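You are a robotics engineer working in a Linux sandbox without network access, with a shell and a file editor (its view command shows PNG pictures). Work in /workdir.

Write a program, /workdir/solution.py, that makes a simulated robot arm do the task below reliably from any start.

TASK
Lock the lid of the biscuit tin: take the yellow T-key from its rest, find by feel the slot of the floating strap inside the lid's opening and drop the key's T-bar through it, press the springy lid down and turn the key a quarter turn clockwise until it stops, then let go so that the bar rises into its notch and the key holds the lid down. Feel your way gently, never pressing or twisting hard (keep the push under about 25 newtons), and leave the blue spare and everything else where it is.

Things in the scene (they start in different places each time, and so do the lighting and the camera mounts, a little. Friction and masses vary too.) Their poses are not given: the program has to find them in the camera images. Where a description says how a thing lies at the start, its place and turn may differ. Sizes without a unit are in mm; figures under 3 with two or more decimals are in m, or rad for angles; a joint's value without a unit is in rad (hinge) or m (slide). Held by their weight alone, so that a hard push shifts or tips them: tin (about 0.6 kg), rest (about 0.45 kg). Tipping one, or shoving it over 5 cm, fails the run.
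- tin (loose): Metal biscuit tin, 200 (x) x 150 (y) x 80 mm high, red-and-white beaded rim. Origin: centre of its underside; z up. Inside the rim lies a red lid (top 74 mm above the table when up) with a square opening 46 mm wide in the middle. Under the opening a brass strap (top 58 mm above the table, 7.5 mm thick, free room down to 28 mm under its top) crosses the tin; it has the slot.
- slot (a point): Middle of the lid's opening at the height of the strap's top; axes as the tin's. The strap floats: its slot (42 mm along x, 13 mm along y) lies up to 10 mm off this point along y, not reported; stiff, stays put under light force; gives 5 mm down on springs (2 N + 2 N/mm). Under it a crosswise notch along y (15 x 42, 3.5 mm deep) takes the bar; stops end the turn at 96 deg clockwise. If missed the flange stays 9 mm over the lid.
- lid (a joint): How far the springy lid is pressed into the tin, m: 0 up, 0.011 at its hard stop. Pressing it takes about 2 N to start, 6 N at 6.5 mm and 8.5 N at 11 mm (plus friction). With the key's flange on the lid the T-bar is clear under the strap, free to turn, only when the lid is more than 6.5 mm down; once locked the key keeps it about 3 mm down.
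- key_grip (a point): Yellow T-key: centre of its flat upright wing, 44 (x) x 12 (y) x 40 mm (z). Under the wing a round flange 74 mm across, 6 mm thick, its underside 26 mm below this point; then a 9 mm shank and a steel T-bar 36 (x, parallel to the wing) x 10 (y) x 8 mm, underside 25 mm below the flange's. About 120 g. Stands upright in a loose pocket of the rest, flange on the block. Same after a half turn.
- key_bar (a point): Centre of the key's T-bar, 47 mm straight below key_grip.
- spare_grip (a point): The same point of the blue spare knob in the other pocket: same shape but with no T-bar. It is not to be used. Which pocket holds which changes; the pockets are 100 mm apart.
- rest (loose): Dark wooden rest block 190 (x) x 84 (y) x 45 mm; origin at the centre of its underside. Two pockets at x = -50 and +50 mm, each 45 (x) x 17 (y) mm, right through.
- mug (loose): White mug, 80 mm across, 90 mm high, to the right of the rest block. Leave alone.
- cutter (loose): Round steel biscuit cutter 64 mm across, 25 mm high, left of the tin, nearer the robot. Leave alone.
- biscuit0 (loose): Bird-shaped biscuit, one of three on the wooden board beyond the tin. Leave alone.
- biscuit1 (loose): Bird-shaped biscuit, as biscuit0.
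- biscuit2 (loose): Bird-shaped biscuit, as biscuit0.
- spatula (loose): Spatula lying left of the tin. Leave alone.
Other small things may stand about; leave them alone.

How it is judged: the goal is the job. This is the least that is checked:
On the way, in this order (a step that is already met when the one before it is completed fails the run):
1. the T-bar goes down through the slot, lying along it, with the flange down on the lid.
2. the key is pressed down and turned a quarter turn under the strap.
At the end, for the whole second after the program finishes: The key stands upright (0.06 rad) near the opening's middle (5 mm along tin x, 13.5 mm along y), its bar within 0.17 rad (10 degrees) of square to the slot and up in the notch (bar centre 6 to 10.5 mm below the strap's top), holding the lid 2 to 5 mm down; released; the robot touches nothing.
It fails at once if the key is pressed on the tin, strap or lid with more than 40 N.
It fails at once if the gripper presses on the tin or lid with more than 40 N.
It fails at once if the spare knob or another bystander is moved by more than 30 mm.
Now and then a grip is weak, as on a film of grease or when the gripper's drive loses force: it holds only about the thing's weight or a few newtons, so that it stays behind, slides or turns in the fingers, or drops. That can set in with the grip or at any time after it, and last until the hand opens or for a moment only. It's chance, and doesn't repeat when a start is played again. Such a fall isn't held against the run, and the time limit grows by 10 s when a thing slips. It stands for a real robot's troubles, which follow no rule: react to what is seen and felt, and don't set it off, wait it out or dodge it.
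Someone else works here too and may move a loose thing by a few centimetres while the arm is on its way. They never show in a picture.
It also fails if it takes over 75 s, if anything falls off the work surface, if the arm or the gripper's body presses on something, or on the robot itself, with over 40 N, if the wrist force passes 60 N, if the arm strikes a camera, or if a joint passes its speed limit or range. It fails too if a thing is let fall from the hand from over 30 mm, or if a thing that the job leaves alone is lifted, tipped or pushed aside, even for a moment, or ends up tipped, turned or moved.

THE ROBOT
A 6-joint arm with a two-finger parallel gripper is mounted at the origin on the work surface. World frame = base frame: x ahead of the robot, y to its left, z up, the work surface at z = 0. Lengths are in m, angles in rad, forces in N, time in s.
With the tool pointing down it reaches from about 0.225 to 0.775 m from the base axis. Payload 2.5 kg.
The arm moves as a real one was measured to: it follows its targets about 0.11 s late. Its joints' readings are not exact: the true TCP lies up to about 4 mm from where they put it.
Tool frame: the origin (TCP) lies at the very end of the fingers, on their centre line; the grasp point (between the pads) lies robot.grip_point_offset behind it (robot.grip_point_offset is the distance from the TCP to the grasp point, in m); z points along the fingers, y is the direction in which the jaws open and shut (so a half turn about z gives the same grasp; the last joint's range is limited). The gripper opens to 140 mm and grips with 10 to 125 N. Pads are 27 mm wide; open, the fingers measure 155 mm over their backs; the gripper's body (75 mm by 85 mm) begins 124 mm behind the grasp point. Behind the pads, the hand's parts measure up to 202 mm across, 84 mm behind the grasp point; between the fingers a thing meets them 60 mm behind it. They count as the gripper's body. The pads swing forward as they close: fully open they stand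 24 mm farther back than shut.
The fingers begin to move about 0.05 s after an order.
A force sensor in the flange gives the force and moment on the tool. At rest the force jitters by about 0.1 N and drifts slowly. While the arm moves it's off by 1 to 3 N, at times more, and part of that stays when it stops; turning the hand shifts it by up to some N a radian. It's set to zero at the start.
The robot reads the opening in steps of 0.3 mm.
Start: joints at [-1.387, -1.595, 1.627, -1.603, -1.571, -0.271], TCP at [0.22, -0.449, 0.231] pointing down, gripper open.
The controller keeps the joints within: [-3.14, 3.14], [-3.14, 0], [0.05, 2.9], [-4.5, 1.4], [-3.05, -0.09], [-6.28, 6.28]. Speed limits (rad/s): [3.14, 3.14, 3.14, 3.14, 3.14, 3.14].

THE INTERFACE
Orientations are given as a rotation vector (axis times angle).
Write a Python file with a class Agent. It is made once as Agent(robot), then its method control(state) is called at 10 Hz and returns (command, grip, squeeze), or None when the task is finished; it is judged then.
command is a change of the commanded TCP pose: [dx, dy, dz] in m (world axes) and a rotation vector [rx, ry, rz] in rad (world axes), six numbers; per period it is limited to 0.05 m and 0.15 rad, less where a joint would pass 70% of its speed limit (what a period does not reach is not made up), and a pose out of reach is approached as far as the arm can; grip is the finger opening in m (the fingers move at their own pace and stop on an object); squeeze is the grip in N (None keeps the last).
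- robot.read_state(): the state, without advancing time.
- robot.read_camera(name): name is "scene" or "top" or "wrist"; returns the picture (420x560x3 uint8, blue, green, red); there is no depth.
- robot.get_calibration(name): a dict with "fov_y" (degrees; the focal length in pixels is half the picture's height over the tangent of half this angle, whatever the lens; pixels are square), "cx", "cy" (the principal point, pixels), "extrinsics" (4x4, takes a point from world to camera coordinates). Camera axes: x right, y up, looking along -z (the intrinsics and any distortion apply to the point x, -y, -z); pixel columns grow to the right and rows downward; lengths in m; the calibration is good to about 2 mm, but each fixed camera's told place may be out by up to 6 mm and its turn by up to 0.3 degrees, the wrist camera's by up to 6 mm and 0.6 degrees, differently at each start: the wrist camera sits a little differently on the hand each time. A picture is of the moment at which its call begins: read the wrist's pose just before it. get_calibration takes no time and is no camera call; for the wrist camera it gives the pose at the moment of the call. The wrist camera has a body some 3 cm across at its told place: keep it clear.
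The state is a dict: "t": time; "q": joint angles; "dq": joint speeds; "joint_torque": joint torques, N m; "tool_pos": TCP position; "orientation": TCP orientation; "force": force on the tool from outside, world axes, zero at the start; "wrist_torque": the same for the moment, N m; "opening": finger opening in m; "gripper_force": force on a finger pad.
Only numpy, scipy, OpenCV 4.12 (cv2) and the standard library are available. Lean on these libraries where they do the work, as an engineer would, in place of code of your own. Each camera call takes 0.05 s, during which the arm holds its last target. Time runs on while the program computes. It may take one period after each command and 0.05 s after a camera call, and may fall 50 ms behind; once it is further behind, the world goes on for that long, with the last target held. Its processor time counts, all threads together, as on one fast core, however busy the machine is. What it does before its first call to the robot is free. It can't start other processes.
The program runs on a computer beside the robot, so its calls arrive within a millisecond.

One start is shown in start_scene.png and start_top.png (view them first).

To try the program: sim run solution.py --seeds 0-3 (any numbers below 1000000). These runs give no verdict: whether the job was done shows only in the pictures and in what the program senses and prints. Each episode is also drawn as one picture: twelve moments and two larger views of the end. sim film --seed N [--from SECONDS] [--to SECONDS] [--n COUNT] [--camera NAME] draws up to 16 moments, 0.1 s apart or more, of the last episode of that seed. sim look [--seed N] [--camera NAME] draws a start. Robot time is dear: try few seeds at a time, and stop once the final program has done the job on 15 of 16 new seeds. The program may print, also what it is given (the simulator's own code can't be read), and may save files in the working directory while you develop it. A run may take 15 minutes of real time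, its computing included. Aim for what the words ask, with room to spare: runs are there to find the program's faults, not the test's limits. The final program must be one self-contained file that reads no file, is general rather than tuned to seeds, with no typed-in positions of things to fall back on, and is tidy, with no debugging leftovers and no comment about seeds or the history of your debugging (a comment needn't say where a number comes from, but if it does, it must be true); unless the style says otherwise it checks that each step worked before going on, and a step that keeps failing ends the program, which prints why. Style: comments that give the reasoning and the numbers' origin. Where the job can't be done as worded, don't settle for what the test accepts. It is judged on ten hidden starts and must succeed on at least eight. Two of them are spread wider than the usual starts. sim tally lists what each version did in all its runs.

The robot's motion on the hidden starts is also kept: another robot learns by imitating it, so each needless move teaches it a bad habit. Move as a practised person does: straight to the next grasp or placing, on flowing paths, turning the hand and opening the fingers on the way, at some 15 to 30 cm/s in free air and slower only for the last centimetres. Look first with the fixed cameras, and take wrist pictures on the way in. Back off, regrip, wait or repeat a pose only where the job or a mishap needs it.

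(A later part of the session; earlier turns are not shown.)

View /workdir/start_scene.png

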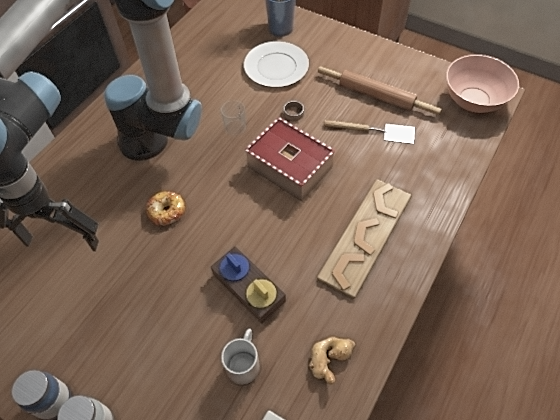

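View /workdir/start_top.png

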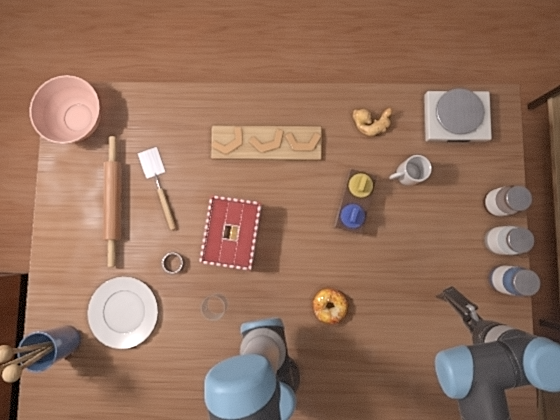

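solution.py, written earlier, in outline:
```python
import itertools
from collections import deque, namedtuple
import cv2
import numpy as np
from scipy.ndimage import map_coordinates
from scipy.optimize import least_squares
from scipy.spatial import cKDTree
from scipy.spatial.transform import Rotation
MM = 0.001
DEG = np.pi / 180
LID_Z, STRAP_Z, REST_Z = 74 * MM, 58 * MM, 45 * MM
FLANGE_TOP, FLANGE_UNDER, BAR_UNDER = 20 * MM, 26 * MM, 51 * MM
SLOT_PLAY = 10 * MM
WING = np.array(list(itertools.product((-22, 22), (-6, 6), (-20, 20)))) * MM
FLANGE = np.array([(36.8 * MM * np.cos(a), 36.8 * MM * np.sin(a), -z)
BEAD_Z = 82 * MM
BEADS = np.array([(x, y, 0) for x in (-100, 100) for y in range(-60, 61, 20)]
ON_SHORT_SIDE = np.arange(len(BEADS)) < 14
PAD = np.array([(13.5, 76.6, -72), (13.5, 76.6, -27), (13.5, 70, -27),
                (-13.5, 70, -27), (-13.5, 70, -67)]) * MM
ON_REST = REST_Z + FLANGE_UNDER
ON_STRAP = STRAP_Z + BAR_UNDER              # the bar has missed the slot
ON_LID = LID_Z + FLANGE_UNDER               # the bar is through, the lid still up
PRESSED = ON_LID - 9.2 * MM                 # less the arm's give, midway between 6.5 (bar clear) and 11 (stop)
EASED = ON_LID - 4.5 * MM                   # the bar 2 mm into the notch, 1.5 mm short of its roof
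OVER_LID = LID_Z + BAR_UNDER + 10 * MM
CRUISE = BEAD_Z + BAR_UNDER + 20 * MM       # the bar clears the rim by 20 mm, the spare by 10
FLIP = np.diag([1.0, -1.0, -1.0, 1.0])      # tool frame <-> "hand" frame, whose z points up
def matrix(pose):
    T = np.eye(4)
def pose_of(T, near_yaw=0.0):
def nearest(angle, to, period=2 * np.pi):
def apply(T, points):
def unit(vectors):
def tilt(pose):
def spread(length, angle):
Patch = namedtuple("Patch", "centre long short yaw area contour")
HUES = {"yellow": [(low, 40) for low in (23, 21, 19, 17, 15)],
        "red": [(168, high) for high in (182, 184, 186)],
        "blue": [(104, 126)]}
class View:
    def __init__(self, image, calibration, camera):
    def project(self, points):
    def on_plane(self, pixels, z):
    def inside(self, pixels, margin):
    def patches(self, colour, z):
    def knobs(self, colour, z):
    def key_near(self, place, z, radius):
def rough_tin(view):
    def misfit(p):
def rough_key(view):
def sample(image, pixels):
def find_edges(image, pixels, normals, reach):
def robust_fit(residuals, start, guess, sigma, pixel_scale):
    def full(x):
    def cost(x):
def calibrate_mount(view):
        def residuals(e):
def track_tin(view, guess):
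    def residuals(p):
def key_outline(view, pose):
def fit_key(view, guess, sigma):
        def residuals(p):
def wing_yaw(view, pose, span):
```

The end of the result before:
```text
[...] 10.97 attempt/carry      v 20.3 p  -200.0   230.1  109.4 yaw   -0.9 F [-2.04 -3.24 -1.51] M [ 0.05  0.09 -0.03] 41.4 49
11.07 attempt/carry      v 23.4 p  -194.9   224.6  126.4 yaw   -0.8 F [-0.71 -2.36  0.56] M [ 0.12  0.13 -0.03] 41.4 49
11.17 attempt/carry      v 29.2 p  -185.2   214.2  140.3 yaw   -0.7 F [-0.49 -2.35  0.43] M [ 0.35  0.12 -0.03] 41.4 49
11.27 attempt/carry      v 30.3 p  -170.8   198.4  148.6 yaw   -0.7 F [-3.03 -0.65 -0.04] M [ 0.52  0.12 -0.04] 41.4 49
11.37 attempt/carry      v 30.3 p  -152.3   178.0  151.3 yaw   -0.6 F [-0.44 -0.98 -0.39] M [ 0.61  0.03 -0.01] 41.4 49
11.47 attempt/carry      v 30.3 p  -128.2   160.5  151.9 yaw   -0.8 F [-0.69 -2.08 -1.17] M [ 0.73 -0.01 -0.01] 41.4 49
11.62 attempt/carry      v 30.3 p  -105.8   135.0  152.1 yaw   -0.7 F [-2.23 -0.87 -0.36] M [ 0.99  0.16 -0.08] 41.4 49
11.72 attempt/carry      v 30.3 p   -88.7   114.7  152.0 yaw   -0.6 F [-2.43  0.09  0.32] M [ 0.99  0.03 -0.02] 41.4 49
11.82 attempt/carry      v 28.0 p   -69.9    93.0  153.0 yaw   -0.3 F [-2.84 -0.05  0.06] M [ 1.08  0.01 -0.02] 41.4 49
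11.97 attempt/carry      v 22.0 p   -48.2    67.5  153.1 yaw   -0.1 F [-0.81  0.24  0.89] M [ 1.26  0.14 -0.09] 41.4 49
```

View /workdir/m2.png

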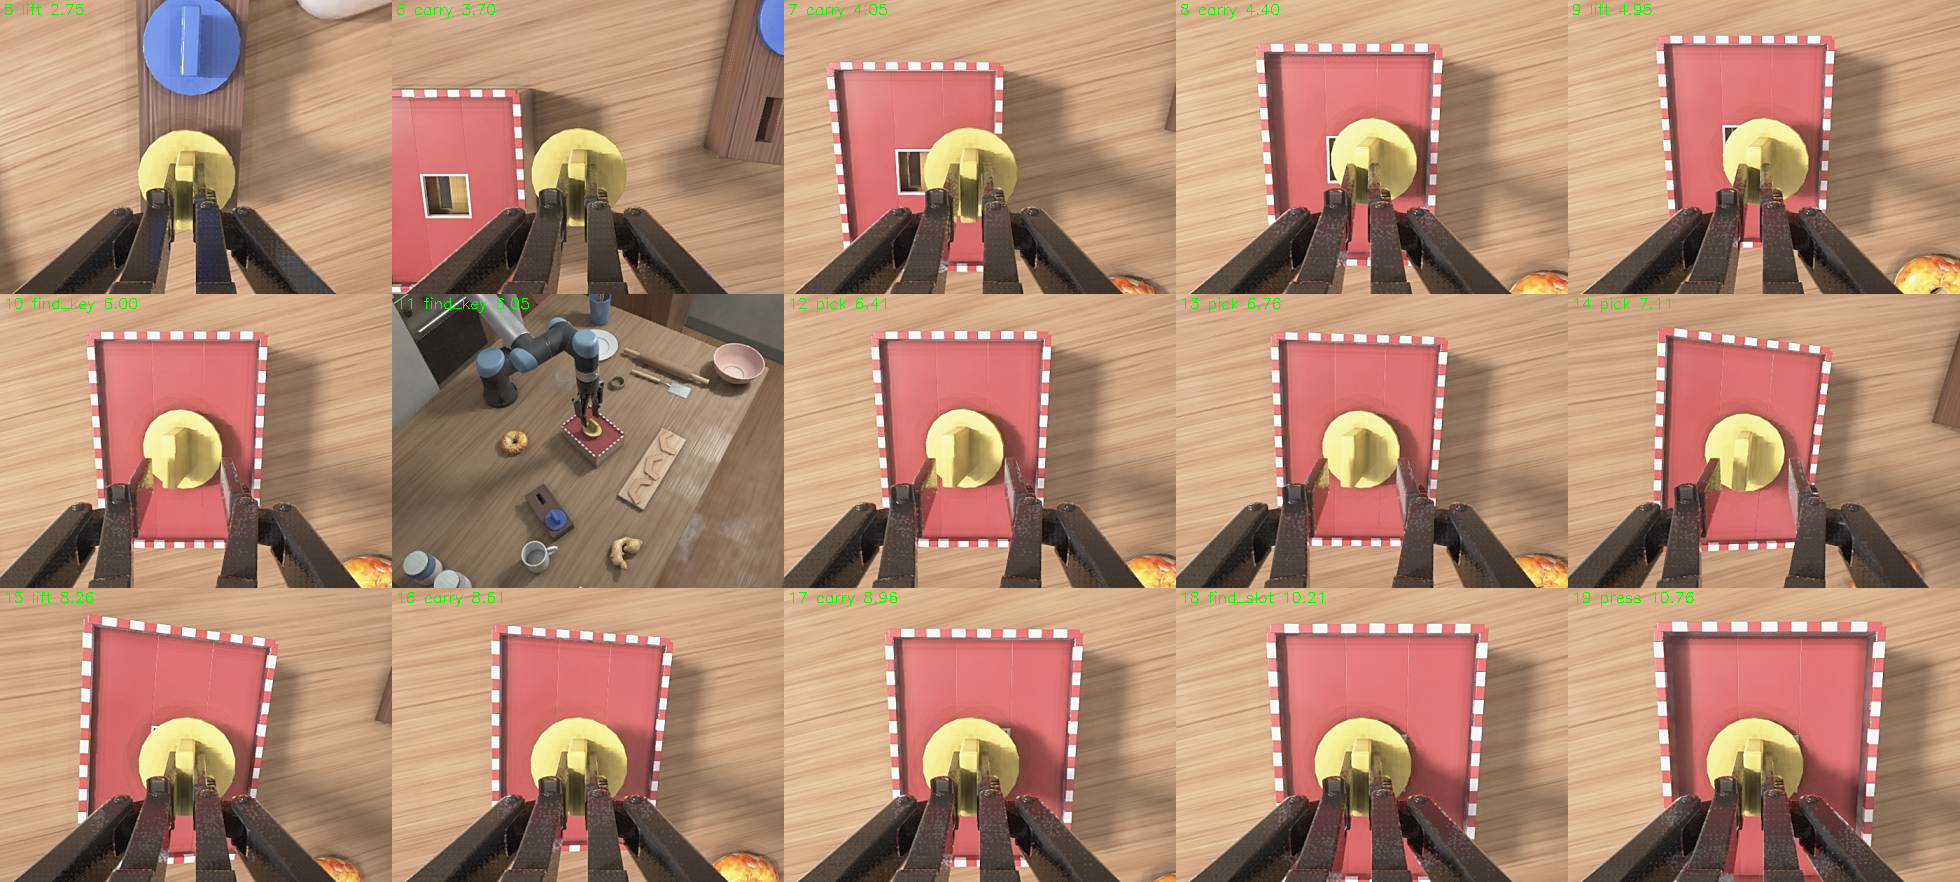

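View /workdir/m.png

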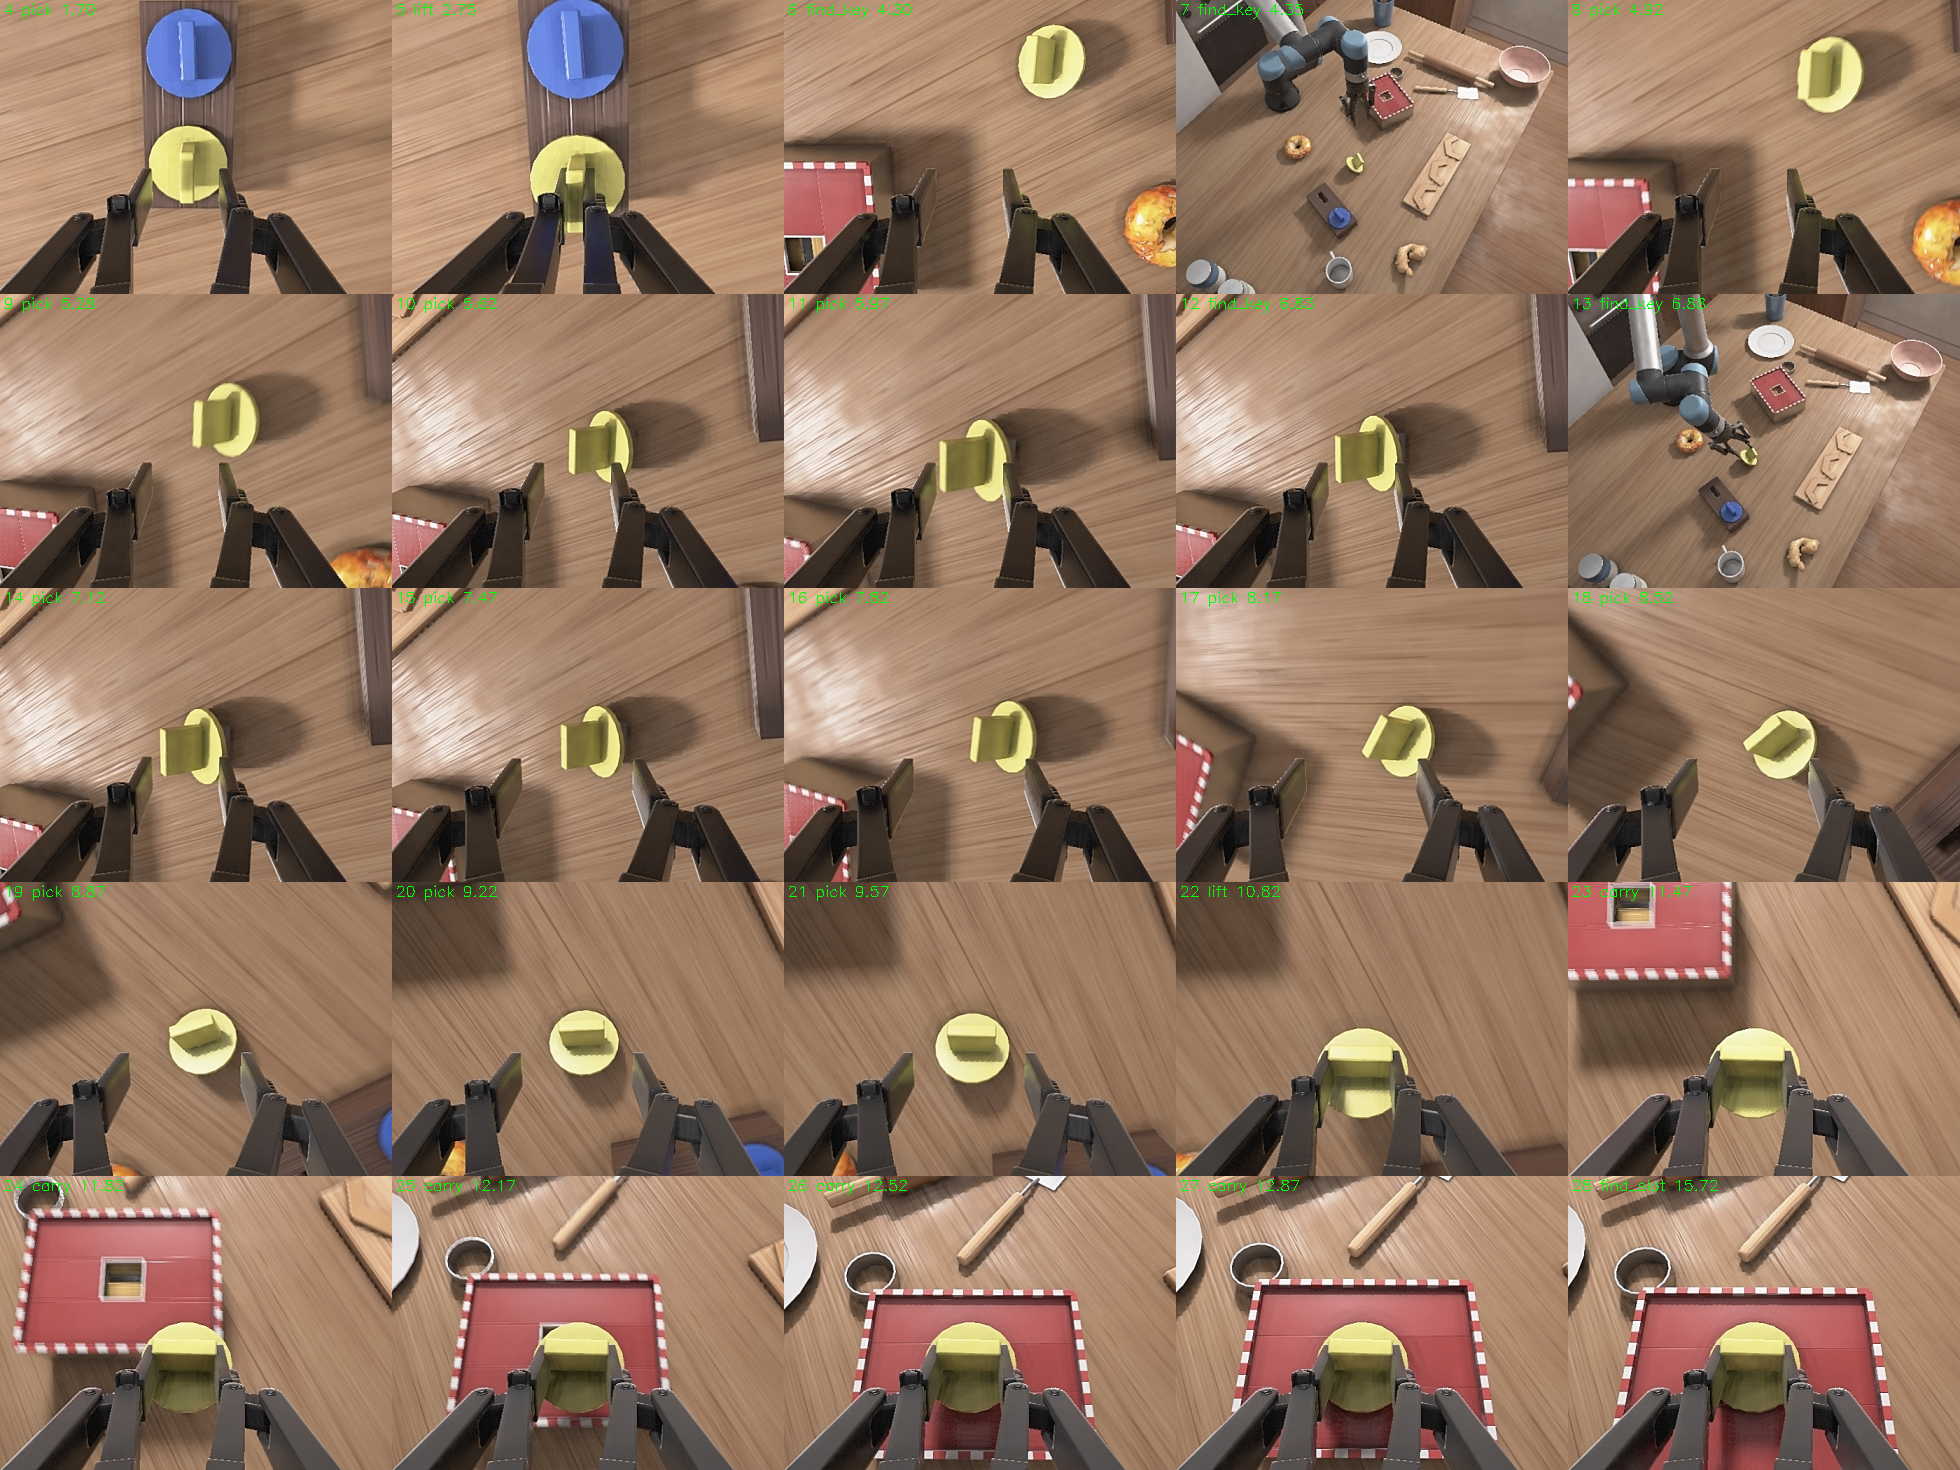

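```bash
cd /workdir; mkdir -p keep; cp data/run_394_201.pkl keep/drop11.pkl; cp data/run_498_44.pkl keep/drop13.pkl; cp data/run_475_219.pkl keep/re118.pkl
cat > dev/t6.py <<'E'
import sys,pickle,glob,time;sys.path.insert(0,'.')
import solution as S
from solution import *
np.set_printoptions(precision=1,suppress=True,linewidth=200)
U=np.array([MM]*3+[DEG]*3)
def tool(st):
    T=np.eye(4);T[:3,:3]=Rotation.from_rotvec(st['orientation']).as_matrix();T[:3,3]=st['tool_pos'];return T
def view(d,i):
    p=d['pics'][i];return View(p['im'],p['cal'],tool(p['st'])@d['mount'] if p['n']=='wrist' else np.linalg.inv(p['cal']['extrinsics']))
BAR=np.array(list(itertools.product((-18,18),(-5,5),(-43,-51))))*MM
def wscore(view,pose):
    green = cv2.GaussianBlur(view.image[..., 1].astype(np.float32), (3, 3), 0)
    edges = np.array([(x, y, z) for y in (-6, 6) for z in (-20, 20) for x in np.linspace(-19, 19, 16)]) * MM
    pixels = view.project(apply(matrix(pose), edges)).reshape(4, 16, 2)
    normal = unit((pixels[:, -1:] - pixels[:, :1])[..., ::-1] * (1, -1))
    across = sample(green, pixels + np.arange(-3, 4)[:, None, None, None] * normal)
    return np.abs(np.median(across[2:] - across[:-2], axis=2)).max(axis=0).sum()
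orig=S.fit_key
if __name__=='__main__':
  for f,i,j in(('drop11',6,7),('drop11',12,13),('drop13',10,11)):
    d=pickle.load(open(f'keep/{f}.pkl','rb'));w,sc=view(d,i),view(d,j)
    patch=w.key_near(d['pics'][i]['st']['tool_pos'][:2],.056,.15);F=[]
    def spy(v,g,s):
        r=orig(v,g,s);F.append((g,*r));return r
    S.fit_key=spy;k,q=search_key(w,patch,sc);S.fit_key=orig
    side=sc.key_near(k[:2],k[2]-.015,.06);print(f,i,'side',side is not None)
    for g,p,q in F: print('  ',(g/U)[2:],(p/U),f"tilt {tilt(p)/DEG:.0f} share {q:.2f} iou {overlap(w,p,patch):.2f} scene {overlap(sc,p,side) if side else 0:.2f} wing {wscore(w,p):.0f} low {apply(matrix(p),np.vstack([BAR,FLANGE,WING]))[:,2].min()/MM:.1f}")
  d=pickle.load(open('keep/drop13.pkl','rb'))
  for i in(6,7,8,9):
    p=d['pics'][i];v=View(p['im'],p['cal'],FLIP@d['mount']);print(i,'was',p['held']/U)
    for dz in(0,10,20,30):
        g=np.array([0,0,16.5-dz,0,0,0])*U;k,q=fit_key(v,g,spread(5*MM,5*DEG));print('   ',k/U,round(q,2))
E
python3 dev/t6.py
```

```text
drop11 6 side True
   [ 58.6 345.    0.   14. ] [ 453.1 -119.4   44.7  339.7   -6.2   12.5] tilt 14 share 0.92 iou 0.91 scene 0.75 wing 41 low -7.8
   [ 58.5 330.    0.   14. ] [ 453.2 -119.4   45.   327.4   -3.2   13.5] tilt 14 share 0.96 iou 0.91 scene 0.73 wing 31 low -6.7
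   [57.9  0.   0.  14. ] [ 453.2 -119.5   44.5   -1.8   -9.4    9.9] tilt 14 share 0.89 iou 0.91 scene 0.75 wing 15 low -8.9
   [55.5 30.   0.  14. ] [ 453.1 -119.4   44.9   33.7  -14.     2.4] tilt 14 share 0.86 iou 0.90 scene 0.74 wing 4 low -9.1
   [56.7 15.   0.  14. ] [ 453.2 -119.5   44.5   22.1  -12.7    5.2] tilt 14 share 0.87 iou 0.90 scene 0.75 wing 5 low -9.4
   [54.3 45.   0.  14. ] [ 453.1 -119.4   44.9   51.9  -14.    -1.9] tilt 14 share 0.85 iou 0.90 scene 0.73 wing 1 low -9.1
   [51.8 75.   0.  14. ] [ 453.1 -119.5   44.6   78.7  -11.8   -7.9] tilt 14 share 0.88 iou 0.90 scene 0.74 wing 4 low -9.2
   [ 49.9 105.    0.    0. ] [ 451.5 -121.9   43.6  105.7   -9.6  -15.5] tilt 18 share 0.87 iou 0.88 scene 0.72 wing 6 low -9.2
drop11 12 side True
   [ 50.5 150.    0.   38. ] [467.6 -93.2  38.  149.6   0.6  38. ] tilt 38 share 0.82 iou 0.88 scene 0.70 wing 190 low -5.4
   [ 46.6 135.    0.   26. ] [467.6 -93.4  38.4 148.3   1.7  38. ] tilt 38 share 0.81 iou 0.89 scene 0.69 wing 184 low -5.4
   [39.8 45.   0.  26. ] [468.  -94.1  33.5  42.    8.   21.3] tilt 23 share 0.30 iou 0.79 scene 0.79 wing 3 low -17.8
   [38.7 30.   0.  26. ] [470.7 -99.1  48.7  40.3  14.6  16. ] tilt 22 share 0.34 iou 0.79 scene 0.79 wing 4 low -4.6
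   [37.1 30.   0.  38. ] [ 460.6 -120.3   45.3    8.1  -21.3   51.3] tilt 54 share 0.26 iou 0.79 scene 0.73 wing 5 low 0.3
   [ 40.2 300.   20.    0. ] [468.1 -97.6  46.4 308.5   9.   -8.3] tilt 12 share 0.35 iou 0.81 scene 0.78 wing 8 low -7.0
   [ 41.7 315.   20.    0. ] [470.2 -95.9  46.4 323.9  10.   -9.2] tilt 14 share 0.30 iou 0.80 scene 0.78 wing 11 low -7.1
   [40.6 60.   0.  26. ] [468.2 -94.3  32.8  44.6   7.5  24.2] tilt 25 share 0.31 iou 0.79 scene 0.79 wing 3 low -17.7
drop13 10 side True
   [ 65.4 150.    0.   14. ] [477.4  15.  106.6 156.9   1.3  10.5] tilt 11 share 0.86 iou 0.72 scene 0.82 wing 18 low 55.2
   [ 66.1 165.    0.   14. ] [477.1  16.9 104.8 168.   -0.9  13.4] tilt 13 share 0.87 iou 0.73 scene 0.83 wing 78 low 53.7
   [ 73. 270.   0.  14.] [467.8  11.   97.2 282.9  -0.7   6.9] tilt 7 share 0.46 iou 0.78 scene 0.82 wing 4 low 45.7
   [ 71.1 285.    0.   14. ] [472.8  11.9  93.1 293.8   0.6  -4.3] tilt 4 share 0.54 iou 0.78 scene 0.77 wing 6 low 41.7
   [ 73.6 255.    0.   14. ] [470.7   9.9  94.9 257.1   3.7  -0.1] tilt 4 share 0.49 iou 0.78 scene 0.77 wing 4 low 42.9
   [ 69.8 165.    0.   26. ] [477.1  16.9 104.8 167.3  -0.7  13.5] tilt 13 share 0.87 iou 0.73 scene 0.83 wing 78 low 53.8
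   [ 67.9 180.    0.   14. ] [477.4  15.5 106.7 179.2  -2.8  11.4] tilt 12 share 0.90 iou 0.73 scene 0.82 wing 13 low 54.9
   [65.3 30.   0.   0. ] [477.4  15.4 106.6  30.2   8.3  -8.1] tilt 12 share 0.89 iou 0.73 scene 0.80 wing 4 low 53.3
6 was [ 0.   0.  16.5  0.   0.   0. ]
    [ 0.   1.  11.3 -0.3  1.1 -1.5] 0.78
    [-0.   1.  11.2 -0.3  1.  -1.5] 0.78
    [-0.   1.  11.2 -0.4  1.1 -1.4] 0.78
    [-0.1  0.9 11.  -0.5  1.  -1.4] 0.78
7 was [ 0.1  0.  11.4  0.   1.   0. ]
    [ 0.   0.9  6.1  1.   1.  -0.4] 0.76
    [ 0.1  0.8  6.3  0.5  1.  -0.2] 0.78
    [-0.2  0.7  5.8  0.3  1.3  0.1] 0.76
    [ 0.   0.9  6.1  1.1  1.  -0.5] 0.77
8 was [0.1 0.  6.2 0.  1.  0. ]
    [ 3.5 -6.3  5.2  7.6 -8.5  0.7] 0.59
    [ 3.7 -7.2 -2.1  5.4 -3.9  1.3] 0.67
    [ 3.7 -7.3 -2.8  5.7 -3.5  1.4] 0.67
    [ 4.6 -8.1 -3.   1.9 -1.1  3.5] 0.63
9 was [ 4.9  0.  -2.8  0.  -0.4  0. ]
    [  3.2  -6.2   6.2   5.1 -10.1   1.4] 0.49
    [ 4.2 -7.5 -0.8 -2.2 -3.   3.3] 0.52
    [  4.7  -3.6 -11.8   4.7   2.  -10.2] 0.74
    [  4.6  -3.6 -12.6  -0.9   0.9 -10.3] 0.85
```

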